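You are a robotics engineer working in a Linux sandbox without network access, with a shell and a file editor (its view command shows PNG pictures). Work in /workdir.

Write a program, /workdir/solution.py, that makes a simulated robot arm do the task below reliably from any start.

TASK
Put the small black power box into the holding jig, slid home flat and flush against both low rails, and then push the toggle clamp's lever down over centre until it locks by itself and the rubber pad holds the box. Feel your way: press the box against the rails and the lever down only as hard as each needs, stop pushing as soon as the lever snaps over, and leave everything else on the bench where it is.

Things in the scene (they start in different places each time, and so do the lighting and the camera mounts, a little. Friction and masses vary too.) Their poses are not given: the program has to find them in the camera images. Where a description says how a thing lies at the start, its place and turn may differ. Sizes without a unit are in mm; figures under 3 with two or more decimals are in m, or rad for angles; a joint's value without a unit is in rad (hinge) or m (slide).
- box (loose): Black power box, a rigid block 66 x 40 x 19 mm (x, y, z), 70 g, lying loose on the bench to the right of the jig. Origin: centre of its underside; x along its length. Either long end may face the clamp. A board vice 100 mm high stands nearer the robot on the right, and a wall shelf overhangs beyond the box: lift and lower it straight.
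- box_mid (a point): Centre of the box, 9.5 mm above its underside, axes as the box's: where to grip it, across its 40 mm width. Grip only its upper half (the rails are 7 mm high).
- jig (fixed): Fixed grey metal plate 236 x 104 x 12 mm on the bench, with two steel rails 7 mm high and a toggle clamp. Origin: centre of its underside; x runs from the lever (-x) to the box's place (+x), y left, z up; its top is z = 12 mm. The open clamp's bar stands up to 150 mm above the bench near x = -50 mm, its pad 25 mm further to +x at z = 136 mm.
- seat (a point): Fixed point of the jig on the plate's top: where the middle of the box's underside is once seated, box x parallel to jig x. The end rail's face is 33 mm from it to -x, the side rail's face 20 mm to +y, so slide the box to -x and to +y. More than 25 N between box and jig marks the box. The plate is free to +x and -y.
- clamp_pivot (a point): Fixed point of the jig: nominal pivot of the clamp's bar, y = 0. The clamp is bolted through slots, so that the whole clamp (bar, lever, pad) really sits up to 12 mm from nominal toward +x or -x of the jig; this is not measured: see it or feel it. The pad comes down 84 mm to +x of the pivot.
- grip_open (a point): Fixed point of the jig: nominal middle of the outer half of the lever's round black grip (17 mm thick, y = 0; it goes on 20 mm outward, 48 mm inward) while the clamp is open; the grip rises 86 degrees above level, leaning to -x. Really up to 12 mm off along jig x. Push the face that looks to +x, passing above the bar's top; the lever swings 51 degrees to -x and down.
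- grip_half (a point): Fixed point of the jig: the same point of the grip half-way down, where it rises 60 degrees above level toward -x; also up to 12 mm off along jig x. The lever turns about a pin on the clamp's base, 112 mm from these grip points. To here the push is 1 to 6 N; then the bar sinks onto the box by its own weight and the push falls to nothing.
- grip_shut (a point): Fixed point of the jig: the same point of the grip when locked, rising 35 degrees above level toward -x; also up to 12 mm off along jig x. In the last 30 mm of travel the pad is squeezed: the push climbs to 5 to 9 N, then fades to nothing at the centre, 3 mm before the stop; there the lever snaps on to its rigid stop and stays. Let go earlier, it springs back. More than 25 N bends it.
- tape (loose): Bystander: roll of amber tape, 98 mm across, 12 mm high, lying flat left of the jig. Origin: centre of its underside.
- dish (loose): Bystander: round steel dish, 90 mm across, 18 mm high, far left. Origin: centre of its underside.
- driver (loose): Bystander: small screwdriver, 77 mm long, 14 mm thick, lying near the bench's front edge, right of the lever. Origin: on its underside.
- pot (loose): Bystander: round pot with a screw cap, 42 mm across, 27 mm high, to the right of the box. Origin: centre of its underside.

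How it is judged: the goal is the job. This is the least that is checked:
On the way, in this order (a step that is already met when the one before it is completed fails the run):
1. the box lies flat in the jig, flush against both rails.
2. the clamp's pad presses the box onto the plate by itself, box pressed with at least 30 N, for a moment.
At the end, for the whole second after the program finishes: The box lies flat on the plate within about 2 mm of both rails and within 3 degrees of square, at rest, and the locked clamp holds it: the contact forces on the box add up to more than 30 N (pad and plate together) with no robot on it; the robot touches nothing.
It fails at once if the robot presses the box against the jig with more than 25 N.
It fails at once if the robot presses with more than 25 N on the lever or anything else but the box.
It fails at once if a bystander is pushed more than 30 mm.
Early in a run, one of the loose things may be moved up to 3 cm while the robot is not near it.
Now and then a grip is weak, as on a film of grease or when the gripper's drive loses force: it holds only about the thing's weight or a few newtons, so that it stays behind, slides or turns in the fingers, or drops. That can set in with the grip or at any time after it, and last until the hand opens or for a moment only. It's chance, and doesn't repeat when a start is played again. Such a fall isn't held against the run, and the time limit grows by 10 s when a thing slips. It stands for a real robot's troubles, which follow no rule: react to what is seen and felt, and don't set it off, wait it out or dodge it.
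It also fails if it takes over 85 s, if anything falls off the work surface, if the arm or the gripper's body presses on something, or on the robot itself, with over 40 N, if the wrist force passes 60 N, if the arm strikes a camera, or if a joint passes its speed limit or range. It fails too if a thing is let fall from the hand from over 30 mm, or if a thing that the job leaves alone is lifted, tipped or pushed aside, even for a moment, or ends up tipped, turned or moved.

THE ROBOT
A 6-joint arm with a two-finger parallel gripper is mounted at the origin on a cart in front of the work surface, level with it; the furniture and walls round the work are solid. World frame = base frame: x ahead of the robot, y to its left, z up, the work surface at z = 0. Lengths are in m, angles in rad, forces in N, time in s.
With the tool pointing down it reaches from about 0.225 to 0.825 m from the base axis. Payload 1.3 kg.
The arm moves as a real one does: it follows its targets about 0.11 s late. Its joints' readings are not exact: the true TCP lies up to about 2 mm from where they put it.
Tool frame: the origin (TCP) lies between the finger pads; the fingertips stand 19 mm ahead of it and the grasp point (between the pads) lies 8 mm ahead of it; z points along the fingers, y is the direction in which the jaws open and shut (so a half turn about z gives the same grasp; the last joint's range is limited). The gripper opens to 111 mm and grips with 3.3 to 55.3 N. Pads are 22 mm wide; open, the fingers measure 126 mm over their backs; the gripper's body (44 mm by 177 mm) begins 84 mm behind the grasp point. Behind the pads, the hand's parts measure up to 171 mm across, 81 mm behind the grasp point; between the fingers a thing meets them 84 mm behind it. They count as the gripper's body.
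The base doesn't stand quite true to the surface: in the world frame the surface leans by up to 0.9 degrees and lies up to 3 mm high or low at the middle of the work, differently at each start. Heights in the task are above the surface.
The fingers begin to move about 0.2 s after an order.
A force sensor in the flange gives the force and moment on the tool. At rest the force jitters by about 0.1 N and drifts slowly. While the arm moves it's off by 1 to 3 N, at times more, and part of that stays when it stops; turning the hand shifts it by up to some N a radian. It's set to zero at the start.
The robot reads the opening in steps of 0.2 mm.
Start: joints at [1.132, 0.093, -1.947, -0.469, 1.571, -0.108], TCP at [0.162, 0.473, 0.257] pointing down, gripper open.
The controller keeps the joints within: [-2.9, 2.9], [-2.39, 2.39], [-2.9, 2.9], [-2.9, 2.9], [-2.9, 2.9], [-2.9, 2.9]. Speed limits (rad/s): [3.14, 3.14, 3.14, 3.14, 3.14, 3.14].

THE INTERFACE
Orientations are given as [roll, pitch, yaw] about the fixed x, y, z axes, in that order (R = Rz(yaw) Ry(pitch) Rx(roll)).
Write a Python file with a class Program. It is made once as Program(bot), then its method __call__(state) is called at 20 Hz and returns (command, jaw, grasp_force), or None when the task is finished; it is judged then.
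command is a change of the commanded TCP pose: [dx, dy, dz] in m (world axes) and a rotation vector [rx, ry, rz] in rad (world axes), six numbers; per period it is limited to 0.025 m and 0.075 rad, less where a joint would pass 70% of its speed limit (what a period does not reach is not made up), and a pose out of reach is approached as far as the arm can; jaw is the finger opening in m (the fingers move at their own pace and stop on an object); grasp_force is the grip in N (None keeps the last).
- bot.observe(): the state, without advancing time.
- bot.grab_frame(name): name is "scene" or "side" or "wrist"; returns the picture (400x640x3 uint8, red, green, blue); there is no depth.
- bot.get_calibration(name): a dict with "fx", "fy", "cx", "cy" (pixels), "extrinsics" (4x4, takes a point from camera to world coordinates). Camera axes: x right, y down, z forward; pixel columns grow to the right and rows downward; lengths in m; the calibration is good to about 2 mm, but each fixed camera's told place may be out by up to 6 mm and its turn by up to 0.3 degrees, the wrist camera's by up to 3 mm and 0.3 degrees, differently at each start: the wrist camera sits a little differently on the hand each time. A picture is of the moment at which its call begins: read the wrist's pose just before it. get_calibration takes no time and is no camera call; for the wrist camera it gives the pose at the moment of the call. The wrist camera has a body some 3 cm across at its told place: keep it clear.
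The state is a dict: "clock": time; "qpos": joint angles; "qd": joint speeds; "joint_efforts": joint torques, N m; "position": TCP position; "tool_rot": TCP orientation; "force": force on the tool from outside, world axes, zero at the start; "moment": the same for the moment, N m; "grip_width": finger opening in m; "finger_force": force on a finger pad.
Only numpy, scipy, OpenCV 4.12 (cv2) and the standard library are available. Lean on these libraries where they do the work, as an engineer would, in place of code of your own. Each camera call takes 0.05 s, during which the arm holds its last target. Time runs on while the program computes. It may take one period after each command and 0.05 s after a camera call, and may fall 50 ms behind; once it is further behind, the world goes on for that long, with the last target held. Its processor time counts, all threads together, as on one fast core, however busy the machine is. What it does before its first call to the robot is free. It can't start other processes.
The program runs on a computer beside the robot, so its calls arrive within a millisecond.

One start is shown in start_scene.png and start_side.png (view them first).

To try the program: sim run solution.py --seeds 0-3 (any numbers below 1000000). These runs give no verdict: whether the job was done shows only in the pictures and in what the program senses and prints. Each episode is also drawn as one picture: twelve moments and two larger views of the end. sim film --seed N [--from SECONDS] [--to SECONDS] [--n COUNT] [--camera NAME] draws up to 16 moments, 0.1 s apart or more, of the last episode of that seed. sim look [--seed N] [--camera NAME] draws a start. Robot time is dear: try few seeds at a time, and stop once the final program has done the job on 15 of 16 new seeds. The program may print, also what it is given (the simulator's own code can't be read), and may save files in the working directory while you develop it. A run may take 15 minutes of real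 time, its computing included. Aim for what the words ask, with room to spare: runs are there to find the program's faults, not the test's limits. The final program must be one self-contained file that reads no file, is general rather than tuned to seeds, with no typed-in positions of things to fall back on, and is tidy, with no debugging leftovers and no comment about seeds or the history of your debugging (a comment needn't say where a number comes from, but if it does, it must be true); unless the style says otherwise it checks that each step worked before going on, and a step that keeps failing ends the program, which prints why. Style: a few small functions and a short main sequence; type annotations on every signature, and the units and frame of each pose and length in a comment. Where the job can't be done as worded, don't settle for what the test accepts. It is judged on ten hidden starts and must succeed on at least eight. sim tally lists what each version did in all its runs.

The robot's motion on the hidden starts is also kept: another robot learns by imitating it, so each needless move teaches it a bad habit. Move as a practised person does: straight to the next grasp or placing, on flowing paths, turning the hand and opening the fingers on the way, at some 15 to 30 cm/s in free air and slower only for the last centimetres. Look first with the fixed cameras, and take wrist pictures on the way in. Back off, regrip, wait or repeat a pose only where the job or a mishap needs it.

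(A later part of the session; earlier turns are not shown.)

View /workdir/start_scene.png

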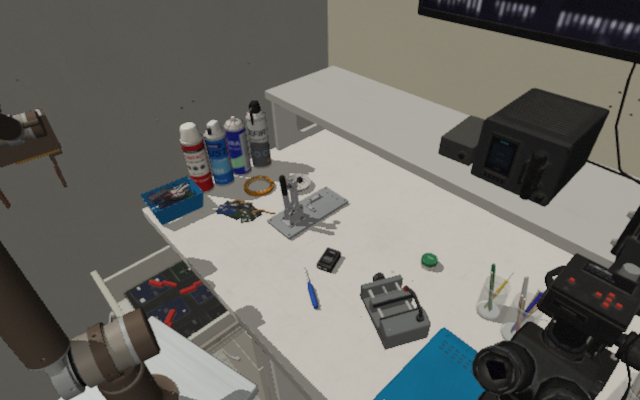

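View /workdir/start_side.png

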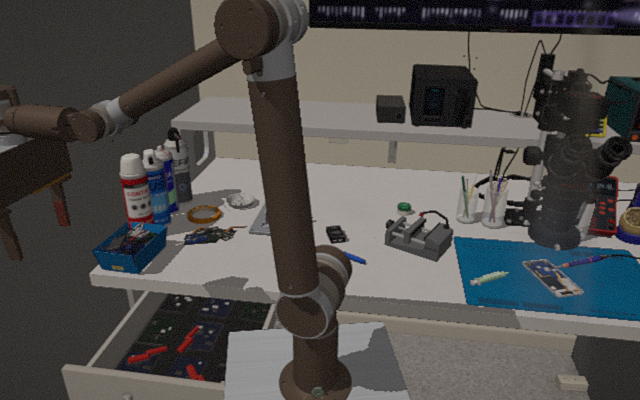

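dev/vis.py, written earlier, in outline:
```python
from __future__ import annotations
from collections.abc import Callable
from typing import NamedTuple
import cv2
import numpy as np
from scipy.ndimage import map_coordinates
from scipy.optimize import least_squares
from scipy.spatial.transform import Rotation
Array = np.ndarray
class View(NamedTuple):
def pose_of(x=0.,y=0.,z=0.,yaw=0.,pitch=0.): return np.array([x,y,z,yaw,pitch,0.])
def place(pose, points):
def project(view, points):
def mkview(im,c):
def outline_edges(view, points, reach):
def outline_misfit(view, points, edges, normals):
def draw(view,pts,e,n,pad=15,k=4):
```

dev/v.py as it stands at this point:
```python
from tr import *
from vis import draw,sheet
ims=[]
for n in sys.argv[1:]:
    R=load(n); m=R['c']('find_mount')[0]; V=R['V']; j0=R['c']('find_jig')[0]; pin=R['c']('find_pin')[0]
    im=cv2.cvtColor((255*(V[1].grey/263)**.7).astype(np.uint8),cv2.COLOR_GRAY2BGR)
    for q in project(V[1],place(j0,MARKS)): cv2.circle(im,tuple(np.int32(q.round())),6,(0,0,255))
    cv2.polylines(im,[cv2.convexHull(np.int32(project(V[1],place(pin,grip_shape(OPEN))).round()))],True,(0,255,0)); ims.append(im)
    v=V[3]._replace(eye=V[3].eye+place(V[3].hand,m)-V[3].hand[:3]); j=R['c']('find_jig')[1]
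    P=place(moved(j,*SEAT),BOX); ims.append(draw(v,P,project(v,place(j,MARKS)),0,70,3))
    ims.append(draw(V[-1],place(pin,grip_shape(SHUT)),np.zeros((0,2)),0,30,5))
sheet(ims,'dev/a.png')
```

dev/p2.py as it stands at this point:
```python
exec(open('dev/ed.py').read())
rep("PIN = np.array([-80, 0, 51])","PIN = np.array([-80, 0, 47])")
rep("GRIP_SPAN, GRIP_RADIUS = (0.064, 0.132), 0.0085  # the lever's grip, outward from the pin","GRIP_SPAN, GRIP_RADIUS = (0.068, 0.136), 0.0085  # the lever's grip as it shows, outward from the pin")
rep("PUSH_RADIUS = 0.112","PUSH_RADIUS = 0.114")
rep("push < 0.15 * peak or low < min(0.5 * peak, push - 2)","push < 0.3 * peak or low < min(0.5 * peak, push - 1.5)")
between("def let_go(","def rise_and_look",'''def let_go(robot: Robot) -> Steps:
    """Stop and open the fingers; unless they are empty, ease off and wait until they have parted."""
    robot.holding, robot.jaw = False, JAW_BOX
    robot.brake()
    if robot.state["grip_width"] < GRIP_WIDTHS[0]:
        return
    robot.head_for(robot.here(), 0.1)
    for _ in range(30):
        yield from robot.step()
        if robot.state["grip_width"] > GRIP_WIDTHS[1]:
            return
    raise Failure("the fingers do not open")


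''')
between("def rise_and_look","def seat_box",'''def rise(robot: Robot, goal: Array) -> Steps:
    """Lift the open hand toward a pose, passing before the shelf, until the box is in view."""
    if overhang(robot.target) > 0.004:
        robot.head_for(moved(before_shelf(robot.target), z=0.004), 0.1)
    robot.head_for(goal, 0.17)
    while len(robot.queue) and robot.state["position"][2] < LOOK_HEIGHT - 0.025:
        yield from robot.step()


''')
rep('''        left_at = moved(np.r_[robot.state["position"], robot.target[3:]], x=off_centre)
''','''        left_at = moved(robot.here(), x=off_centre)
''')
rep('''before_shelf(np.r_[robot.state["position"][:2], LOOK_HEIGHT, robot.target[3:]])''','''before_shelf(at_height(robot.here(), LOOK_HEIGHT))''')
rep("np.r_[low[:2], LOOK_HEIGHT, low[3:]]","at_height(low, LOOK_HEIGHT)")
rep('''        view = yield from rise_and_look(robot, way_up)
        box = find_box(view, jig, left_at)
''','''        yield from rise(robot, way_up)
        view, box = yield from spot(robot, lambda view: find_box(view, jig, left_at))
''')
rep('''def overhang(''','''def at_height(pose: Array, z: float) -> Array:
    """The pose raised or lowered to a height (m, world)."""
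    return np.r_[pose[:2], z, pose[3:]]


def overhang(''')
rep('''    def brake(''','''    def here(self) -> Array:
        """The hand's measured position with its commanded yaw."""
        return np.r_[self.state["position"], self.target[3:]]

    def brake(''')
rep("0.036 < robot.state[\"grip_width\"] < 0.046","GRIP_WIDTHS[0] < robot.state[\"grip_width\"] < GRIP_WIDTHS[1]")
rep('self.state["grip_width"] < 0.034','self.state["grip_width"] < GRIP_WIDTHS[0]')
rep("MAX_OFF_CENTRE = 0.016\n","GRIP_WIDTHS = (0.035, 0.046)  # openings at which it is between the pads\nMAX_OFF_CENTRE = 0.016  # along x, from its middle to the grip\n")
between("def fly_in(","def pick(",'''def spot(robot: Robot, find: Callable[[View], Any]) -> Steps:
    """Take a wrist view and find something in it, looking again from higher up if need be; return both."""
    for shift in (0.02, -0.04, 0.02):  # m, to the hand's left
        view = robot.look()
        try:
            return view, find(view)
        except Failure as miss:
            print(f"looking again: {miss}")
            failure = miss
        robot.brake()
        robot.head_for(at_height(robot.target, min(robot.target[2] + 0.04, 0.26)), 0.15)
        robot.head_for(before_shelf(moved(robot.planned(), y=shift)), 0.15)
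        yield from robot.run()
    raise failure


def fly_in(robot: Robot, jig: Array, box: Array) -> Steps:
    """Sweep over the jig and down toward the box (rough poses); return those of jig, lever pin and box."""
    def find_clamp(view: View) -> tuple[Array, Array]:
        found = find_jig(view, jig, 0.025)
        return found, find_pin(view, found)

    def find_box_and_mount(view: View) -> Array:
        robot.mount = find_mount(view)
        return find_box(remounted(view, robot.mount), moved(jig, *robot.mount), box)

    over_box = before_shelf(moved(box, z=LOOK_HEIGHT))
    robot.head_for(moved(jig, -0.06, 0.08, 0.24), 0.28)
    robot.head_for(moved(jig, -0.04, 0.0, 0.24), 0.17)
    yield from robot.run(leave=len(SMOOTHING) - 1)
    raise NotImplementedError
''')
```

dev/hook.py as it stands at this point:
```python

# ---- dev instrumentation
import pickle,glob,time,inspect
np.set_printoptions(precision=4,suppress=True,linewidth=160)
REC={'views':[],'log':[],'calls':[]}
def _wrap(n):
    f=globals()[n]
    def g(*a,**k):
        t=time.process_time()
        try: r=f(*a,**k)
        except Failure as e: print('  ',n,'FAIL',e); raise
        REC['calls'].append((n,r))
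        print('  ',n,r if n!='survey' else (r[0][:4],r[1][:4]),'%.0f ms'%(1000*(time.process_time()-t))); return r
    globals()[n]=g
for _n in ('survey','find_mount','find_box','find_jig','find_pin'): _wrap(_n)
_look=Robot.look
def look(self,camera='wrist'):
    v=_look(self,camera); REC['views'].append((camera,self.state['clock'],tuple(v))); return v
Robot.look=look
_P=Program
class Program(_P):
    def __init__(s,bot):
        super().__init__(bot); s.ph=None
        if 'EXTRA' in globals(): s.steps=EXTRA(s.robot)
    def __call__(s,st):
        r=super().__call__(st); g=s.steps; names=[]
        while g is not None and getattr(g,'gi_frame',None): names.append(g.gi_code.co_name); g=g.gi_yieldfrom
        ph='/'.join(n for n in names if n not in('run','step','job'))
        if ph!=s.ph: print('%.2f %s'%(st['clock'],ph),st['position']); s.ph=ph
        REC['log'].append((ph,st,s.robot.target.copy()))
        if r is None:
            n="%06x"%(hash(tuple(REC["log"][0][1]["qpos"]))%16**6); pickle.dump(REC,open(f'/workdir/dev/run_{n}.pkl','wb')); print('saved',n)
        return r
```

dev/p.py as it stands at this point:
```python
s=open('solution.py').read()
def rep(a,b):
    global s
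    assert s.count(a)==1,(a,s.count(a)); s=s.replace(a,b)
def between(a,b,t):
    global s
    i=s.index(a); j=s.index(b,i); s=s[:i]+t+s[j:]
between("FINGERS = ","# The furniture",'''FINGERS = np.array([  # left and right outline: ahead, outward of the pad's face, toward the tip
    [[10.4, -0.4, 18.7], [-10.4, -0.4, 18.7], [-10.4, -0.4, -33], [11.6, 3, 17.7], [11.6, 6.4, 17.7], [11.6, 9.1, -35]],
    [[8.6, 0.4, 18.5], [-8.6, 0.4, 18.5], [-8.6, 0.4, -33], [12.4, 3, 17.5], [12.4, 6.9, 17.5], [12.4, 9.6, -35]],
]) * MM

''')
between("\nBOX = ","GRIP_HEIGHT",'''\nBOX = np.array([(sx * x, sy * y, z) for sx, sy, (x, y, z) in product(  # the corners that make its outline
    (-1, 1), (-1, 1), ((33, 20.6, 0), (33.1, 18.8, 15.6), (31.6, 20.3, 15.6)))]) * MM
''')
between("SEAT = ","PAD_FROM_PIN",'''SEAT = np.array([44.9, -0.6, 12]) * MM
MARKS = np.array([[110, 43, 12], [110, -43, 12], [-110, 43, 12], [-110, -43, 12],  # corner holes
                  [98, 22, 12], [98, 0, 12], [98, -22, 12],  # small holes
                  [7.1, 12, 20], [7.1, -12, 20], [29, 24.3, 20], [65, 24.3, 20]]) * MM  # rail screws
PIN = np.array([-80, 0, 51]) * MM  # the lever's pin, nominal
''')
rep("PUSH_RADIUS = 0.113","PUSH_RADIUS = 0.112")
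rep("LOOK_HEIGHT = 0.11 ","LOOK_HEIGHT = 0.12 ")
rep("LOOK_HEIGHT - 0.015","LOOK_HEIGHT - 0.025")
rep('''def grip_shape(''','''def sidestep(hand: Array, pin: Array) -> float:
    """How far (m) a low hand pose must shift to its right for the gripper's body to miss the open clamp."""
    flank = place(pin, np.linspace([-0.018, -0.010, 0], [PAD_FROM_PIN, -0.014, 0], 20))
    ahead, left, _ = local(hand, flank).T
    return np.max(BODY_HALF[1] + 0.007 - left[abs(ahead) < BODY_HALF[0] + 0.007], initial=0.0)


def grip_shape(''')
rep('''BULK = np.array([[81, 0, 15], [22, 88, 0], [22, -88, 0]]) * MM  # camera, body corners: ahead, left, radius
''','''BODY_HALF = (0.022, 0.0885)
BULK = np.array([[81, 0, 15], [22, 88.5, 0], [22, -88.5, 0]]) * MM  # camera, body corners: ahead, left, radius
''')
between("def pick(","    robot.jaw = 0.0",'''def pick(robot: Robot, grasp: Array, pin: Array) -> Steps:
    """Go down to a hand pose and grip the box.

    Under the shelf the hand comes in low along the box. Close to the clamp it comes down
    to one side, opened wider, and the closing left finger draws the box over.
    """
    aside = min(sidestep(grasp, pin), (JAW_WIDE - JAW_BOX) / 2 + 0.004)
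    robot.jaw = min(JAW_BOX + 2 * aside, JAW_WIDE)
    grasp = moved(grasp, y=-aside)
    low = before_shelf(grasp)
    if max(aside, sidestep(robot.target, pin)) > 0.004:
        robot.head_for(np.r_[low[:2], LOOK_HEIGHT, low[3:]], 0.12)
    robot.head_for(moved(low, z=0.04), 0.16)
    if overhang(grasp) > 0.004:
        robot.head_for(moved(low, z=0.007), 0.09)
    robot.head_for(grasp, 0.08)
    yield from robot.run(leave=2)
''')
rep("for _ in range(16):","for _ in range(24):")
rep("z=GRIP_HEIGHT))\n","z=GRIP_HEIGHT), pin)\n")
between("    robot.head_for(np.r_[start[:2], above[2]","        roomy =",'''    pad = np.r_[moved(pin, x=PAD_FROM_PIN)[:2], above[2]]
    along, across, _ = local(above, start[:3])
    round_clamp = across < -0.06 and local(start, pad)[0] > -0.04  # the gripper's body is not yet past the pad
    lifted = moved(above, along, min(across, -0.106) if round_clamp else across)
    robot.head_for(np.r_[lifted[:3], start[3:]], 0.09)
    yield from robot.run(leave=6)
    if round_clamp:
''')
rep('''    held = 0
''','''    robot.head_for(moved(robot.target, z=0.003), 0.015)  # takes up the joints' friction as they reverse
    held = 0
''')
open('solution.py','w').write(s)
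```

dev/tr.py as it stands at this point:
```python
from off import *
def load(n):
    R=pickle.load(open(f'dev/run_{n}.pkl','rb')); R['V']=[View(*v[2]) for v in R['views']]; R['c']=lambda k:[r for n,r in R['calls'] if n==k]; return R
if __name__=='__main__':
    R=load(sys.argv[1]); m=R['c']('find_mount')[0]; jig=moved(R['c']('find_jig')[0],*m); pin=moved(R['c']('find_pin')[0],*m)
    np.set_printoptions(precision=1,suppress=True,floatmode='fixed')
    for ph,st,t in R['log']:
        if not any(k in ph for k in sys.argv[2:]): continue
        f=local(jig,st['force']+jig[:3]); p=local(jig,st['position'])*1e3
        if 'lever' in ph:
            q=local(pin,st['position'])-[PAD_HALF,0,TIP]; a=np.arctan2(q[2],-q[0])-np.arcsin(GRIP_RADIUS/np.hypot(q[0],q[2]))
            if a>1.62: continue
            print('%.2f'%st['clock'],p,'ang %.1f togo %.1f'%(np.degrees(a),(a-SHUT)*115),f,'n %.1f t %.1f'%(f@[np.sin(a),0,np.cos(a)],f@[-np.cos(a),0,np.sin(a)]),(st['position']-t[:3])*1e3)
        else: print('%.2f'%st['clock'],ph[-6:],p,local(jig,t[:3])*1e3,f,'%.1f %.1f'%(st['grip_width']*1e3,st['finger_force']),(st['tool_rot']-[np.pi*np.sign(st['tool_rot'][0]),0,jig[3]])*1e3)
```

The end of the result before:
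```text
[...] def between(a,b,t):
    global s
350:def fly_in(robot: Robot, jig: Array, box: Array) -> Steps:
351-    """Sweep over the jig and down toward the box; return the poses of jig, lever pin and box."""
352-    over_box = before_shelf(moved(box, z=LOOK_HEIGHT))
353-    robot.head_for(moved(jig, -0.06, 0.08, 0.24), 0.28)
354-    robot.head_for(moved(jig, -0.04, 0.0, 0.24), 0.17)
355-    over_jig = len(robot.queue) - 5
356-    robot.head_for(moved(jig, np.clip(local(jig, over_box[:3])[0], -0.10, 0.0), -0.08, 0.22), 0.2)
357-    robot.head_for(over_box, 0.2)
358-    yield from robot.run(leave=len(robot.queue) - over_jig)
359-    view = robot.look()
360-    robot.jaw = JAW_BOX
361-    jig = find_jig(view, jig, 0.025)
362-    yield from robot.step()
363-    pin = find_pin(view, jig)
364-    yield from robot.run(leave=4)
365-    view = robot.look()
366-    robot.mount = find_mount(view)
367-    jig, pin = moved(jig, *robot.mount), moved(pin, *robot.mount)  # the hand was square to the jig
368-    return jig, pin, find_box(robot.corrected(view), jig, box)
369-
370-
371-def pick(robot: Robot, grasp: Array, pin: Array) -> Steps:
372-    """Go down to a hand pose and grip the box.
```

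```bash
cd /workdir; python3 - <<'E'
t=open('dev/p2.py').read()
t=t[:t.index('between("def fly_in("')]+'''between("def fly_in(","def pick(",\'\'\'def spot(robot: Robot, find: Callable[[View], Any]) -> Steps:
    """Take a wrist view and find something in it, if need be again from higher up; return both."""
    for _ in range(2):
        view = robot.look("wrist")
        try:
            return view, find(view)
        except Failure as miss:
            print(f"looking again: {miss}")
        robot.brake()
        robot.head_for(moved(robot.target, z=0.05), 0.15)
        yield from robot.run()
    view = robot.look("wrist")
    return view, find(view)


def fly_in(robot: Robot, jig: Array, box: Array) -> Steps:
    """Sweep over the jig and down toward the box (rough poses); return exact ones of jig, lever pin and box."""
    robot.head_for(moved(jig, -0.06, 0.08, 0.24), 0.28)
    robot.head_for(moved(jig, -0.04, -0.035, 0.24), 0.17)
    yield from robot.run(leave=len(SMOOTHING))
    _, (jig, pin) = yield from spot(robot, lambda view: find_clamp(view, jig))
    over_box = before_shelf(moved(box, z=LOOK_HEIGHT))
    robot.jaw = JAW_BOX
    robot.head_for(moved(jig, np.clip(local(jig, over_box[:3])[0], -0.10, 0.0), -0.08, 0.22), 0.2)
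    robot.head_for(over_box, 0.2)
    yield from robot.run(leave=4)
    view, box = yield from spot(robot, lambda view: find_box(view, jig, box))
    robot.mount = find_mount(view)
    return [moved(pose, *robot.mount) for pose in (jig, pin, box)]  # the hand was square to each when seen


\'\'\')
between("def find_pin(","def find_box(",\'\'\'def find_clamp(view: View, near: Array) -> tuple[Array, Array]:
    """The poses of the jig (roughly at `near`) and of the open lever's pin (jig axes), from a wrist view."""
    jig, grip = find_jig(view, near, 0.025), grip_shape(OPEN)
    fits = [fit_outline(view, [grip], moved(jig, *PIN + [slot, 0, 0]), np.array([8, 8, 0, 0, 0, 0]) * MM, 12)
            for slot in (-0.007, 0.007)]
    pin, agreement = max(fits, key=lambda found: found[1])
    if agreement < 0.4 or np.any(abs(local(jig, pin[:3]) - PIN)[:2] > [0.018, 0.007]):
        raise Failure("the clamp's open lever is not to be seen")
    return jig, pin


\'\'\')
between("    def look(","# ----------------------------------------------------------------- the job",\'\'\'    def look(self, camera: str) -> View:
        """Take a picture; the wrist camera is put where it really sits, as far as that is known."""
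        state, calibration = self.bot.observe(), self.bot.get_calibration(camera)
        grey = cv2.cvtColor(self.bot.grab_frame(camera), cv2.COLOR_RGB2GRAY) + np.float32(8)
        told = np.asarray(calibration["extrinsics"])
        optics = np.array([[calibration["fx"], 0, calibration["cx"]],
                           [0, calibration["fy"], calibration["cy"]], [0, 0, 1]])
        hand = np.r_[state["position"], state["tool_rot"][::-1] - [0, 0, np.pi]]
        error = place(hand, self.mount) - hand[:3] if camera == "wrist" else 0.0
        return View(grey, optics @ told[:3, :3].T, told[:3, 3] + error, hand, state["grip_width"])


\'\'\')
between("def lock_clamp(","def job(",\'\'\'def leave_lever(robot: Robot, pin: Array) -> Steps:
    """Back off the lever; return whether it stays down instead of following the fingers."""
    start, back = robot.state["position"], moved(pin, 0.7, 0, 0.7)[:3] - pin[:3]
    robot.head_for(moved(pushing(pin, HALF), z=0.005), 0.12)
    pushes = []  # N, over the stretch in which an unlocked lever springs back
    while len(robot.queue):
        yield from robot.step()
        if 0.004 < (robot.state["position"] - start) @ back < 0.02:
            pushes.append(robot.forces[-1] @ back)
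    return bool(pushes) and np.median(pushes) - robot.forces[-1] @ back < 2.5


def lock_clamp(robot: Robot, pin: Array) -> Steps:
    """Pass over the open bar with shut fingers and push the lever over centre."""
    robot.jaw = 0.0
    robot.head_for(moved(pushing(pin, OPEN), x=PAD_FROM_PIN + 0.015), 0.17)
    for angle in (OPEN + 0.05, HALF, HALF):
        robot.head_for(pushing(pin, angle), 0.17, last=0.015)
        yield from robot.run(leave=2)
        snapped = yield from push_lever(robot, pin, angle)
        stays = yield from leave_lever(robot, pin)
        if snapped and stays:
            return
        print("trying again: the lever did not snap over and stay")
    raise Failure("the clamp does not lock")


\'\'\')
open('solution.py','w').write(s)
'''
open('dev/p2.py','w').write(t)
E
python3 dev/p2.py; sed -i "s/'find_jig','find_pin'/'find_clamp'/" dev/hook.py
cat > dev/fault.py <<'E'
# dev-only fault injection: drop the box once at a chosen place, and let the lever go early once
_step=Robot.step; FAULT={'n':0,'lever':0}
def step(self,extra=0.0):
    if self.holding and FAULT['n']<3:
        jig=[r for n,r in REC['calls'] if n=='find_clamp'][0][0]; y=local(jig,self.state['position'])[1]
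        if FAULT['n'] or y>DROP_Y[int(abs(jig[0])*1e6)%len(DROP_Y)]:
            if not FAULT['n']: print('INJECT drop at',local(jig,self.state['position']))
            FAULT['n']+=1; self.jaw=.048
    elif self.holding: self.jaw=0.0
    yield from _step(self,extra)
Robot.step=step
_push=push_lever
def push_lever(robot,pin,angle):
    if FAULT['lever']: return (yield from _push(robot,pin,angle))
    FAULT['lever']=1
    for o in _push(robot,pin,angle):
        yield o
        if robot.target[2]<pushing(pin,SHUT+.06)[2]: print('INJECT early release'); break
    return True
E
for y in -0.10 -0.075; do (cat solution.py; echo "DROP_Y=[$y]"; cat dev/fault.py dev/hook.py) > dev/t$y.py; done
sim run dev/t-0.10.py --seeds 17-18 | grep -v "find_jig\|survey"; sim run dev/t-0.075.py --seeds 19-20 | grep -v "find_jig\|survey"
```

```text
seed 17: stopped at 0.00 s: the program stopped with an error, or used up its computing time (0.0 s)
  peaks (forces smoothed over 0.04 s; joint_speed as a share of its limit): {'wrist_N': 0.0, 'joint_speed': 0.0}
  printed:
    Traceback (most recent call last):
      File "/workdir/dev/t-0.10.py", line 599, in <module>
      File "/workdir/dev/t-0.10.py", line 591, in _wrap
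        f=globals()[n]
          ~~~~~~~~~^^^
    KeyError: 'find_clamp'
seed 18: stopped at 0.00 s: the program stopped with an error, or used up its computing time (0.0 s)
  peaks (forces smoothed over 0.04 s; joint_speed as a share of its limit): {'wrist_N': 0.0, 'joint_speed': 0.0}
  printed:
    Traceback (most recent call last):
      File "/workdir/dev/t-0.10.py", line 599, in <module>
      File "/workdir/dev/t-0.10.py", line 591, in _wrap
        f=globals()[n]
          ~~~~~~~~~^^^
    KeyError: 'find_clamp'
2 run
seed 19: stopped at 0.00 s: the program stopped with an error, or used up its computing time (0.0 s)
  peaks (forces smoothed over 0.04 s; joint_speed as a share of its limit): {'wrist_N': 0.0, 'joint_speed': 0.0}
  printed:
    Traceback (most recent call last):
      File "/workdir/dev/t-0.075.py", line 599, in <module>
      File "/workdir/dev/t-0.075.py", line 591, in _wrap
        f=globals()[n]
          ~~~~~~~~~^^^
    KeyError: 'find_clamp'
seed 20: stopped at 0.00 s: the program stopped with an error, or used up its computing time (0.0 s)
  peaks (forces smoothed over 0.04 s; joint_speed as a share of its limit): {'wrist_N': 0.0, 'joint_speed': 0.0}
  printed:
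    Traceback (most recent call last):
      File "/workdir/dev/t-0.075.py", line 599, in <module>
      File "/workdir/dev/t-0.075.py", line 591, in _wrap
        f=globals()[n]
          ~~~~~~~~~^^^
    KeyError: 'find_clamp'
2 run
```

```bash
cd /workdir; echo '    i=s.index(a); j=s.index(b,i); s=s[:i]+t+s[j:]' >> dev/ed.py; sed -i '1a rep=lambda a,b:None' dev/p2.py; python3 dev/p2.py; python3 -m pyflakes solution.py 2>&1 | head; grep -n "^def \|    def " solution.py | tail -28
for y in -0.10 -0.075; do (cat solution.py; echo "DROP_Y=[$y]"; cat dev/fault.py dev/hook.py) > dev/t$y.py; done; python3 dev/t-0.10.py && sim run dev/t-0.10.py --seeds 17-18 | grep -v "find_jig\|survey"; sim run dev/t-0.075.py --seeds 19-20 | grep -v "find_jig\|survey"
```

```text
223:def find_jig(view: View, near: Array, doubt: float) -> Array:
231:    def misfit(pose: Array) -> Array:
248:def find_clamp(view: View, near: Array) -> tuple[Array, Array]:
259:def find_box(view: View, jig: Array, near: Array) -> Array:
271:def is_seated(view: View, jig: Array, box: Array) -> bool:
288:    def __init__(self, bot: Any) -> None:
298:    def head_for(self, goal: Array, speed: float, last: float = 0.0) -> None:
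309:    def here(self) -> Array:
313:    def brake(self) -> None:
317:    def step(self, extra: Array | float = 0.0) -> Steps:
329:    def run(self, leave: int = 0) -> Steps:
334:    def look(self, camera: str) -> View:
348:def survey(robot: Robot) -> tuple[Array, Array]:
358:def spot(robot: Robot, find: Callable[[View], Any]) -> Steps:
373:def fly_in(robot: Robot, jig: Array, box: Array) -> Steps:
389:def pick(robot: Robot, grasp: Array, pin: Array) -> Steps:
416:def carry(robot: Robot, home: Array, pin: Array) -> Steps:
438:def touch_down(robot: Robot, home: Array) -> Steps:
448:def slide_home(robot: Robot, home: Array) -> Steps:
466:def let_go(robot: Robot) -> Steps:
480:def rise(robot: Robot, goal: Array) -> Steps:
489:def seat_box(robot: Robot, jig: Array, pin: Array, box: Array) -> Steps:
514:def push_lever(robot: Robot, pin: Array, angle: float) -> Steps:
534:def leave_lever(robot: Robot, pin: Array) -> Steps:
546:def lock_clamp(robot: Robot, pin: Array) -> Steps:
561:def job(robot: Robot) -> Steps:
570:    def __init__(self, bot: Any) -> None:
575:    def __call__(self, state: dict[str, Any]) -> Order | None:
seed 17: ran (18.3 s)
  peaks (forces smoothed over 0.04 s; joint_speed as a share of its limit): {'wrist_N': 8.22, 'joint_speed': 0.61}
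  printed:
    0.00 fly_in [0.1606 0.4695 0.2474]
       find_clamp (array([ 0.628 ,  0.0424,  0.0055, -0.0837,  0.0004,  0.0001]), array([ 0.5401,  0.0483,  0.0525, -0.0837,  0.0004,  0.0001])) 125 ms
       find_box [ 0.5506 -0.077   0.0055 -0.0449  0.      0.    ] 72 ms
       find_mount [-0.0006 -0.0014 -0.0025] 40 ms
    3.75 seat_box/pick [ 0.5555 -0.0503  0.1439]
    5.50 seat_box/carry [ 0.5406 -0.0783  0.0347]
    INJECT drop at [ 0.0215 -0.0931  0.0552]
    trying again: the box slipped out of the fingers
    7.35 seat_box/rise [0.6615 0.0189 0.0576]
       find_box [ 0.6641 -0.0012  0.0163 -0.1245  0.      0.    ] 48 ms
    7.95 seat_box [0.6625 0.0238 0.1012]
    8.05 seat_box/pick [0.6626 0.0221 0.112 ]
    9.50 seat_box/carry [0.6549 0.0001 0.0481]
    10.45 seat_box/slide_home/touch_down [0.6656 0.0354 0.0616]
    11.05 seat_box/slide_home [0.6677 0.0354 0.0486]
    12.05 seat_box/let_go [0.6636 0.039  0.0493]
    12.35 seat_box/rise [0.6614 0.0433 0.0473]
       find_box [ 0.673   0.037   0.016  -0.0841  0.      0.    ] 52 ms
    12.95 seat_box [0.6517 0.0403 0.099 ]
    gaps to the rails -0.1 and 0.2 mm, turn -0.0 deg
    13.05 lock_clamp [0.6496 0.0408 0.1139]
    14.05 lock_clamp/push_lever [0.5596 0.0439 0.1842]
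    INJECT early release
    16.20 lock_clamp/leave_lever [0.4707 0.0525 0.1514]
    done: the box is home and the clamp is locked
    17.00  [0.4978 0.0527 0.1755]
    saved 141f84
seed 18: ran (25.25 s)
  peaks (forces smoothed over 0.04 s; joint_speed as a share of its limit): {'wrist_N': 7.9, 'joint_speed': 0.2}
  printed:
    0.00 fly_in [0.1638 0.4681 0.2474]
       find_clamp (array([ 0.5748,  0.059 ,  0.0053, -0.2547,  0.    , -0.0001]), array([ 0.5057,  0.0763,  0.0523, -0.2547,  0.    , -0.0001])) 140 ms
       find_box [ 0.5566 -0.0773  0.0043 -0.0829  0.      0.    ] 56 ms
       find_mount [ 0.0028 -0.0005 -0.0033] 32 ms
    3.80 seat_box/pick [ 0.5598 -0.0995  0.1413]
    5.40 seat_box/carry [ 0.56   -0.0781  0.0328]
    INJECT drop at [ 0.0516 -0.0942  0.0559]
    trying again: the box slipped out of the fingers
    6.90 seat_box/rise [0.6188 0.0286 0.0585]
       find_box [ 0.6057 -0.0237  0.0046 -0.2539  0.      0.    ] 64 ms
    7.50 seat_box [0.6197 0.0321 0.1001]
    7.60 seat_box/pick [0.6201 0.0313 0.1109]
    9.20 seat_box/carry [ 0.6064 -0.0237  0.0364]
    10.50 seat_box/slide_home/touch_down [0.6233 0.0377 0.0573]
    11.05 seat_box/slide_home [0.6259 0.0396 0.0485]
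    12.25 seat_box/let_go [0.6216 0.0552 0.051 ]
    12.55 seat_box/rise [0.619  0.0617 0.0488]
       find_box [ 0.6227  0.0569  0.0159 -0.2152  0.      0.    ] 84 ms
    13.10 seat_box [0.6146 0.0513 0.0952]
    13.20 seat_box/pick [0.6128 0.0525 0.1102]
    14.70 seat_box/carry [0.6234 0.0566 0.0478]
    15.50 seat_box/slide_home/touch_down [0.6223 0.0435 0.0546]
    16.20 seat_box/slide_home [0.626  0.0408 0.0477]
    17.70 seat_box/let_go [0.6232 0.0556 0.0505]
    18.00 seat_box/rise [0.6209 0.0615 0.0485]
       find_box [ 0.6231  0.0574  0.0157 -0.2221  0.      0.    ] 52 ms
    18.60 seat_box [0.6137 0.0513 0.1016]
    18.70 seat_box/pick [0.6115 0.0499 0.1165]
    20.25 seat_box/carry [0.6238 0.0572 0.0476]
    21.05 seat_box/slide_home/touch_down [0.6229 0.0436 0.055 ]
    21.65 seat_box/slide_home [0.6244 0.0409 0.0475]
    22.95 seat_box/let_go [0.6231 0.0551 0.0491]
    23.25 seat_box/rise [0.6206 0.0612 0.0469]
       find_box [ 0.6231  0.057   0.0159 -0.22    0.      0.    ] 56 ms
    23.85 seat_box [0.6134 0.053  0.101 ]
    stopped: the box will not stay home against both rails
    23.95  [0.6112 0.0527 0.116 ]
    saved 99f0cf
seed 17 drawn, picture: /workdir/pics/film_45_17.png
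seed 18 drawn, picture: /workdir/pics/film_45_18.png
2 run
seed 19: ran (19.1 s)
  peaks (forces smoothed over 0.04 s; joint_speed as a share of its limit): {'wrist_N': 6.87, 'joint_speed': 0.32}
  printed:
    0.00 fly_in [0.1632 0.4684 0.2474]
       find_clamp (array([ 0.6203, -0.0224,  0.0013, -0.2701, -0.0003,  0.0001]), array([ 0.5355,  0.0005,  0.0483, -0.2701, -0.0003,  0.0001])) 116 ms
       find_box [ 0.6034 -0.1544  0.0007  0.4861  0.      0.    ] 75 ms
       find_mount [ 0.0019 -0.0024 -0.0011] 56 ms
    4.25 seat_box/pick [ 0.5821 -0.1562  0.1368]
    5.80 seat_box/carry [ 0.5931 -0.1623  0.0315]
    INJECT drop at [ 0.0309 -0.0698  0.0577]
    trying again: the box slipped out of the fingers
    8.00 seat_box/rise [ 0.6498 -0.0461  0.0563]
       find_box [ 0.6572 -0.0682  0.0152 -0.2663  0.      0.    ] 72 ms
    8.65 seat_box [ 0.6414 -0.0393  0.0973]
    8.75 seat_box/pick [ 0.6423 -0.0404  0.1094]
    10.15 seat_box/carry [ 0.6414 -0.0624  0.046 ]
    11.40 seat_box/slide_home/touch_down [ 0.6512 -0.0389  0.0577]
    11.95 seat_box/slide_home [ 0.6537 -0.0387  0.0463]
    12.90 seat_box/let_go [ 0.6487 -0.0304  0.0468]
    13.20 seat_box/rise [ 0.6482 -0.0258  0.0462]
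       find_box [ 0.6647 -0.0358  0.0147 -0.2715  0.      0.    ] 52 ms
    13.80 seat_box [ 0.64   -0.0263  0.1002]
    gaps to the rails 0.3 and 0.1 mm, turn -0.1 deg
    13.90 lock_clamp [ 0.6379 -0.026   0.1151]
    14.85 lock_clamp/push_lever [ 0.5562 -0.0083  0.1816]
    INJECT early release
    17.00 lock_clamp/leave_lever [0.4703 0.0154 0.1489]
    done: the box is home and the clamp is locked
    17.80  [0.4965 0.0095 0.1729]
    saved 7e23ab
seed 20: ran (24.25 s)
  peaks (forces smoothed over 0.04 s; joint_speed as a share of its limit): {'wrist_N': 7.59, 'joint_speed': 0.32}
  printed:
    0.00 fly_in [0.1639 0.4681 0.2474]
       find_clamp (array([ 0.6431,  0.0806,  0.0022,  0.0131,  0.0003, -0.0004]), array([ 0.5589,  0.0805,  0.0492,  0.0131,  0.0003, -0.0004])) 118 ms
       find_box [ 0.6331 -0.158   0.0048  0.281   0.      0.    ] 68 ms
       find_mount [ 0.0011 -0.0008 -0.0025] 40 ms
    4.00 seat_box/pick [ 0.6316 -0.1259  0.1363]
    5.60 seat_box/carry [ 0.6215 -0.1634  0.0341]
    INJECT drop at [ 0.0134 -0.0675  0.0537]
    trying again: the box slipped out of the fingers
    7.80 seat_box/rise [0.6763 0.072  0.0544]
       find_box [ 0.693   0.063   0.0136 -0.1557  0.      0.    ] 84 ms
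    8.40 seat_box [0.678  0.07   0.1001]
    8.50 seat_box/pick [0.6781 0.0702 0.1115]
    9.90 seat_box/carry [0.6794 0.0651 0.0449]
    11.10 seat_box/slide_home/touch_down [0.6787 0.0732 0.0569]
    11.20 seat_box/slide_home [0.6801 0.0743 0.0579]
    13.15 seat_box/let_go [0.6667 0.0896 0.052 ]
    13.45 seat_box/rise [0.6669 0.0896 0.0523]
       find_box [0.6799 0.0895 0.0178 0.0059 0.     0.    ] 99 ms
    14.05 seat_box [0.6586 0.0892 0.1012]
    14.15 seat_box/pick [0.6579 0.0884 0.1157]
    15.65 seat_box/carry [0.6668 0.0894 0.0496]
    16.45 seat_box/slide_home/touch_down [0.678  0.0767 0.0548]
    17.20 seat_box/slide_home [0.6811 0.075  0.0429]
    18.00 seat_box/let_go [0.6764 0.0802 0.0432]
    18.30 seat_box/rise [0.6743 0.0845 0.0418]
       find_box [0.6901 0.0797 0.0132 0.0117 0.     0.    ] 60 ms
    18.95 seat_box [0.666  0.0803 0.1026]
    gaps to the rails -0.1 and -0.1 mm, turn -0.1 deg
    19.05 lock_clamp [0.6642 0.08   0.1172]
    20.00 lock_clamp/push_lever [0.5806 0.0771 0.1812]
    INJECT early release
    22.15 lock_clamp/leave_lever [0.4909 0.0794 0.1481]
    done: the box is home and the clamp is locked
    22.95  [0.5184 0.0799 0.1723]
    saved cfe1b2
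seed 19 drawn, picture: /workdir/pics/film_47_19.png
seed 20 drawn, picture: /workdir/pics/film_47_20.png
2 run
```

```bash
cd /workdir; sed -i "s/jig=moved(R\['c'\]('find_jig')\[0\],\*m); pin=moved(R\['c'\]('find_pin')\[0\],\*m)/jig,pin=[moved(p,*m) for p in R['c']('find_clamp')[0]]/" dev/tr.py; python3 dev/tr.py 7e23ab lever | awk '$1>16.7'; python3 dev/tr.py 141f84 lever | awk '$1>16.0';python3 dev/tr.py 99f0cf carry slide | awk 'NR%6==1';python3 dev/tr.py cfe1b2 carry slide | awk '$1>9.5 && $1<13.2' | awk 'NR%4==1'; cat > dev/v.py <<'E'
from tr import *
from vis import sheet
ims=[]
for n in sys.argv[1:]:
    R=load(n)
    for v in R['V'][3:6]: ims.append(cv2.cvtColor((255*(v.grey[:340,100:560]/263)**.7).astype(np.uint8),cv2.COLOR_GRAY2BGR))
sheet(ims,'dev/a.png',1380)
E
python3 dev/v.py 99f0cf cfe1b2
```

View /workdir/dev/a.png

View /workdir/pics/film_47_19.png

```text
16.75 [-152.4   -1.0  152.0] ang 44.4 togo 19.0 [6.1 0.4 3.1] n 6.5 t -2.2 [ 5.9 -2.1  6.2]
16.80 [-153.5   -1.0  151.2] ang 43.8 togo 17.6 [6.0 0.4 3.1] n 6.4 t -2.2 [ 5.6 -2.0  6.1]
16.85 [-154.4   -0.9  150.4] ang 43.2 togo 16.4 [6.0 0.1 3.0] n 6.3 t -2.3 [ 5.4 -2.0  6.1]
16.90 [-155.1   -0.9  149.8] ang 42.7 togo 15.5 [6.5 0.2 3.0] n 6.6 t -2.7 [ 5.4 -1.9  6.2]
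16.95 [-155.8   -1.0  149.3] ang 42.3 togo 14.6 [5.9 0.1 3.9] n 6.8 t -1.7 [ 5.2 -2.0  6.3]
17.00 [-156.5   -1.2  148.7] ang 41.8 togo 13.7 [5.9 0.4 3.8] n 6.8 t -1.8 [ 4.5 -1.9  5.7]
17.05 [-157.1   -1.3  148.1] ang 41.4 togo 12.8 [6.0 0.2 3.6] n 6.7 t -2.1 [ 3.4 -1.8  4.7]
17.10 [-157.8   -1.3  147.5] ang 40.9 togo 11.9 [5.8 0.1 3.4] n 6.4 t -2.2 [ 1.9 -1.4  3.3]
17.15 [-158.1   -1.3  147.3] ang 40.8 togo 11.6 [ 5.7 -0.0  3.3] n 6.2 t -2.2 [-0.1 -0.8  1.5]
17.20 [-158.1   -1.3  147.4] ang 40.8 togo 11.7 [6.3 0.3 3.3] n 6.6 t -2.6 [-2.5 -0.1 -0.7]
17.25 [-158.5   -1.3  146.9] ang 40.5 togo 11.0 [6.3 0.4 2.5] n 6.0 t -3.1 [-6.3  0.9 -4.2]
17.30 [-158.6   -1.3  146.9] ang 40.5 togo 11.0 [5.4 0.0 1.1] n 4.4 t -3.4 [-10.2   2.0  -7.8]
17.35 [-156.6   -1.2  148.7] ang 41.8 togo 13.6 [ 4.6 -0.3  0.9] n 3.8 t -2.8 [-12.4   2.7  -9.8]
17.40 [-152.7   -1.2  152.1] ang 44.4 togo 18.8 [ 3.8 -0.6  2.2] n 4.3 t -1.2 [-12.7   2.8 -10.2]
17.45 [-149.0   -1.3  155.3] ang 46.8 togo 23.7 [ 4.1 -0.6  1.0] n 3.6 t -2.1 [-13.0   2.8 -10.5]
17.50 [-146.8   -1.2  157.3] ang 48.3 togo 26.7 [ 2.7 -0.6 -1.6] n 1.0 t -3.0 [-14.1   3.2 -11.6]
17.55 [-144.7   -1.2  159.4] ang 49.8 togo 29.7 [ 0.1 -1.6 -1.7] n -1.0 t -1.4 [-14.7   3.3 -11.7]
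17.60 [-141.6   -0.8  162.4] ang 51.9 togo 34.0 [ 0.7 -1.7 -2.3] n -0.8 t -2.3 [-13.3   3.3 -10.3]
17.65 [-137.6   -0.0  166.3] ang 54.7 togo 39.5 [ 1.1 -0.9 -2.0] n -0.3 t -2.3 [-10.1   3.3  -7.2]
17.70 [-133.7    0.4  169.6] ang 57.1 togo 44.4 [ 1.4 -0.7 -1.2] n 0.5 t -1.8 [-6.7  2.8 -4.3]
17.75 [-131.2    0.3  171.6] ang 58.7 togo 47.5 [ 1.0 -1.1 -0.7] n 0.5 t -1.1 [-4.3  2.0 -2.3]
16.05 [-155.0   -1.6  150.2] ang 43.0 togo 16.0 [ 7.6 -0.3  3.6] n 7.8 t -3.1 [ 5.3 -0.6  5.7]
16.10 [-155.7   -1.7  149.5] ang 42.5 togo 15.1 [ 8.0 -0.7  3.4] n 7.9 t -3.6 [ 5.2 -0.6  5.8]
16.15 [-156.4   -1.7  148.9] ang 42.1 togo 14.2 [ 7.7 -0.4  4.3] n 8.4 t -2.8 [ 5.1 -0.6  5.8]
16.20 [-157.1   -1.7  148.4] ang 41.6 togo 13.3 [ 7.2 -0.4  4.4] n 8.1 t -2.4 [ 4.3 -0.6  5.1]
16.25 [-157.8   -1.8  147.7] ang 41.1 togo 12.3 [ 7.6 -0.3  4.0] n 8.0 t -3.1 [ 3.2 -0.6  4.1]
16.30 [-158.8   -1.8  146.8] ang 40.5 togo 11.0 [ 7.6 -0.6  3.1] n 7.3 t -3.8 [ 1.2 -0.4  2.4]
16.35 [-159.4   -1.8  146.3] ang 40.1 togo 10.2 [7.3 0.2 3.2] n 7.2 t -3.6 [-1.1 -0.2  0.4]
16.40 [-159.3   -1.8  146.5] ang 40.2 togo 10.4 [ 7.9 -0.1  3.6] n 7.8 t -3.7 [-3.6  0.0 -1.8]
16.45 [-159.8   -1.8  146.1] ang 39.9 togo 9.8 [8.1 0.1 3.0] n 7.5 t -4.3 [-7.4  0.3 -5.2]
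16.50 [-159.8   -1.8  146.0] ang 39.8 togo 9.7 [ 7.2 -0.5  1.1] n 5.5 t -4.9 [-11.4   0.7  -8.7]
16.55 [-157.6   -1.7  148.0] ang 41.3 togo 12.7 [6.0 0.1 1.8] n 5.3 t -3.4 [-13.4   0.9 -10.5]
16.60 [-153.2   -1.7  152.1] ang 44.3 togo 18.7 [ 6.9 -0.7  2.6] n 6.7 t -3.2 [-13.3   0.9 -10.3]
16.65 [-149.3   -1.8  155.5] ang 46.9 togo 23.9 [ 6.7 -1.0  0.5] n 5.2 t -4.3 [-13.4   0.8 -10.3]
16.70 [-147.3   -1.9  157.5] ang 48.3 togo 26.7 [ 3.8 -0.6 -0.5] n 2.5 t -2.9 [-14.7   0.8 -11.4]
16.75 [-145.0   -1.9  159.7] ang 49.9 togo 29.9 [ 1.8 -1.1 -0.3] n 1.2 t -1.4 [-15.1   0.8 -11.4]
16.80 [-141.8   -1.3  162.6] ang 52.0 togo 34.1 [ 2.0 -1.2 -0.3] n 1.3 t -1.5 [-13.5   1.3 -10.1]
16.85 [-137.8   -0.6  166.1] ang 54.6 togo 39.4 [ 2.6 -1.5 -0.5] n 1.8 t -2.0 [-10.4   1.8  -7.5]
16.90 [-134.2    0.0  169.2] ang 56.9 togo 44.0 [ 3.3 -0.7 -0.4] n 2.6 t -2.1 [-7.2  2.1 -4.7]
16.95 [-131.7    0.4  171.3] ang 58.5 togo 47.2 [ 2.7 -0.5  0.1] n 2.4 t -1.4 [-4.7  2.3 -2.7]
5.40 /carry [  17.5 -135.9   30.7] [  16.8 -136.0   30.1] [ 2.6  1.4 -0.4] 40.6 30.0 [  3.1  -1.2 170.8]
5.70 /carry [  16.1 -135.5   30.7] [  16.8 -136.0   44.0] [ 3.3  1.2 -0.3] 40.6 30.0 [  3.8   4.8 171.7]
6.00 /carry [  18.0 -134.8   49.1] [  32.8 -124.5   54.0] [ 1.5  1.8 -0.8] 40.6 30.0 [ -4.5   8.2 155.8]
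6.30 /carry [  46.0 -108.7   59.0] [ 48.9 -83.6  54.0] [ 2.4  1.5 -1.4] 40.6 30.0 [-9.0 -6.8 50.1]
6.60 /carry [ 49.2 -61.8  59.0] [ 48.9 -38.7  54.0] [ 3.7  1.4 -1.4] 40.6 30.0 [-3.5 -6.5 20.2]
9.20 /carry [ 48.6 -71.6  34.3] [ 48.0 -71.8  33.7] [ 3.0  1.0 -0.5] 42.8 17.3 [ 5.0  0.0 -0.6]
9.50 /carry [ 48.0 -72.1  34.2] [ 48.0 -71.8  45.5] [3.7 1.9 0.4] 42.2 29.2 [-0.6  2.9  0.4]
9.80 /carry [ 45.7 -70.6  48.6] [ 48.2 -54.6  54.0] [ 2.2  2.3 -1.6] 42.2 29.1 [-3.7  8.3 -1.4]
10.10 /carry [ 48.8 -31.4  58.9] [ 48.7 -21.1  54.0] [ 2.7  2.1 -0.6] 42.2 29.1 [ 4.5 -6.3  4.7]
10.40 /carry [ 49.7 -13.0  56.1] [48.9 -5.7 54.0] [ 2.7  1.1 -0.9] 42.2 29.1 [-7.5 -4.1  0.5]
10.70 h_down [47.9 -2.5 51.4] [48.9 -4.6 47.8] [ 3.0  2.0 -1.2] 42.2 29.1 [3.9 4.9 2.3]
11.00 h_down [51.2 -5.5 46.6] [48.9 -4.6 42.7] [2.9 1.6 0.2] 42.2 29.1 [-3.8 -4.5 -1.0]
11.30 e_home [52.3 -5.3 46.5] [46.5  0.0 45.4] [2.8 1.4 3.8] 42.2 29.2 [-0.7 -8.4 -5.9]
11.60 e_home [48.9 -1.0 46.4] [44.7  3.9 49.3] [3.7 1.1 5.8] 42.2 29.2 [-3.4 -3.6 -1.4]
11.90 e_home [43.8  4.6 46.7] [43.1  8.3 49.9] [ 6.6  1.3 -1.9] 42.2 29.1 [-2.8  4.7  0.1]
12.20 e_home [43.5  8.3 48.9] [43.1 10.9 48.8] [ 8.8  0.4 -1.6] 42.2 29.1 [-4.3 -0.4 -0.3]
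14.95 /carry [44.8 10.4 45.8] [44.3 10.0 51.2] [ 3.1  2.0 -0.2] 42.0 29.1 [-0.8 -0.9 39.7]
15.25 /carry [44.7  6.0 50.7] [47.5 -0.3 54.0] [ 5.7  2.7 -1.5] 42.0 29.1 [-4.8  4.0 33.8]
15.55 h_down [47.4 -3.5 52.7] [48.9 -4.6 51.5] [ 2.6  2.1 -1.0] 42.0 29.1 [-1.8  4.7  4.6]
15.85 h_down [50.6 -4.1 53.6] [48.9 -4.6 44.6] [ 2.6  2.0 -0.5] 42.0 29.1 [ 1.9 -7.7  0.6]
16.15 h_down [50.9 -4.3 45.8] [48.9 -4.6 41.2] [2.9 1.8 0.4] 42.0 29.1 [ 0.9 -5.2 -0.3]
16.45 e_home [51.7 -4.1 45.6] [46.6  0.8 44.6] [4.0 1.8 5.0] 42.0 29.2 [ 0.3 -9.8 -2.9]
16.75 e_home [49.2 -1.4 45.5] [45.1  4.1 48.9] [4.2 0.1 6.4] 42.0 29.1 [-4.0 -4.0 -4.1]
17.05 e_home [45.5  2.4 45.6] [43.6  7.8 50.5] [7.0 1.0 0.3] 42.0 29.0 [-5.8  3.7 -1.7]
17.35 e_home [45.0  5.4 47.6] [44.4 11.4 49.5] [10.3  0.2 -1.3] 42.0 29.0 [-7.4  0.2 -1.6]
17.65 e_home [45.0  8.7 48.3] [45.6 13.7 48.5] [ 9.2  0.6 -1.3] 42.0 29.0 [-6.0  0.1 -2.0]
20.50 /carry [45.0 11.1 45.6] [44.5 10.6 51.1] [ 3.2  2.1 -0.0] 42.0 29.1 [-0.4 -0.7 32.7]
20.80 /carry [44.7  7.3 50.8] [47.6 -0.1 54.0] [ 5.9  2.3 -1.7] 42.0 29.0 [-2.5  4.2 29.1]
21.10 h_down [48.0 -3.3 53.2] [48.9 -4.6 51.5] [ 3.0  2.2 -1.3] 42.0 29.0 [-1.3  3.6  4.0]
21.40 h_down [51.1 -4.0 54.0] [48.9 -4.6 44.6] [ 3.1  1.5 -0.8] 42.0 29.0 [ 2.2 -9.0  0.5]
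21.70 e_home [50.3 -4.4 45.5] [48.1 -2.7 42.5] [2.4 2.1 2.1] 42.0 29.1 [ 0.8 -4.5 -0.6]
22.00 e_home [50.1 -2.8 45.4] [46.0  2.4 45.9] [3.4 0.7 2.3] 42.0 29.1 [-1.3 -6.0 -4.2]
22.30 e_home [46.6  3.0 45.4] [44.4  6.2 48.4] [3.9 0.7 4.3] 42.0 29.1 [-2.3  0.3 -1.6]
22.60 e_home [45.0  5.8 46.4] [44.5 10.3 48.2] [ 9.7  0.4 -1.1] 42.0 28.9 [-5.2  0.9 -0.2]
22.90 e_home [45.0  8.3 46.9] [45.9 12.4 47.3] [ 9.6  0.6 -1.2] 42.0 28.9 [-5.0  0.7 -1.3]
9.90 /carry [ 35.0 -15.3  45.2] [ 35.0 -15.2  45.0] [ 5.6 -3.2 -0.1] 40.6 30.0 [   0.1    0.7 -169.3]
10.10 /carry [ 35.1 -15.3  45.2] [ 35.0 -15.2  47.4] [ 5.7 -3.0 -0.9] 40.6 30.0 [   0.0    0.6 -169.0]
10.30 /carry [ 35.0 -15.3  45.2] [ 33.6 -15.0  51.0] [ 6.0 -3.3 -0.5] 40.6 30.0 [  -0.3    3.3 -169.1]
10.50 /carry [ 34.9 -15.4  50.4] [ 29.6 -13.7  53.3] [ 6.2 -3.7 -0.7] 40.6 30.0 [  -0.1   -0.7 -169.1]
10.70 /carry [ 31.8 -15.4  53.9] [32.0 -9.3 54.0] [ 5.8 -2.9 -1.2] 40.6 30.0 [  -0.3   -1.1 -145.0]
10.90 /carry [ 30.7 -10.7  53.4] [34.6 -5.5 54.0] [ 5.3 -2.5 -1.4] 40.6 30.0 [ -0.4   3.8 -65.4]
11.10 h_down [34.4 -7.2 57.2] [35.2 -4.6 52.8] [ 4.8 -3.0 -1.3] 40.6 30.0 [  0.0  -2.7 -13.6]
11.30 e_home [34.9 -5.3 54.7] [34.1 -1.6 51.6] [ 4.8 -2.3 -1.1] 40.6 30.0 [-0.4 -0.0 -1.7]
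11.50 e_home [35.1 -0.7 54.1] [32.7  2.0 53.0] [ 5.7 -2.4 -1.3] 40.6 30.0 [ 0.3 -2.2  1.0]
11.70 e_home [34.5  3.1 54.0] [31.3  5.8 53.6] [ 5.9 -2.6 -0.8] 40.6 30.0 [ 0.2 -2.1  0.6]
11.90 e_home [31.7  6.8 51.9] [29.9  9.7 53.3] [ 5.5 -2.4 -0.5] 40.6 30.0 [-0.2  2.0  0.2]
12.10 e_home [30.3  9.5 51.9] [28.5  9.7 53.5] [ 5.7 -2.5  1.0] 40.6 30.0 [-0.2  1.3  0.2]
12.30 e_home [27.8  9.6 51.9] [27.1  9.7 53.4] [ 5.4 -2.8 -0.7] 40.6 30.0 [0.0 3.8 0.1]
12.50 e_home [26.6  9.6 52.6] [25.7  9.7 52.9] [ 5.2 -2.3 -1.4] 40.6 30.0 [0.0 2.3 0.0]
12.70 e_home [25.5  9.6 53.0] [24.2  9.7 52.5] [ 5.5 -2.3 -1.2] 40.6 30.0 [ 0.1  0.7 -0.1]
12.90 e_home [24.2  9.5 52.8] [22.8  9.7 52.0] [ 5.3 -2.4 -1.1] 40.6 30.0 [ 0.1  0.2 -0.2]
13.10 e_home [22.8  9.4 52.4] [22.0  9.7 51.6] [ 5.0 -2.1 -0.9] 40.6 30.0 [ 0.1  0.1 -0.3]
```

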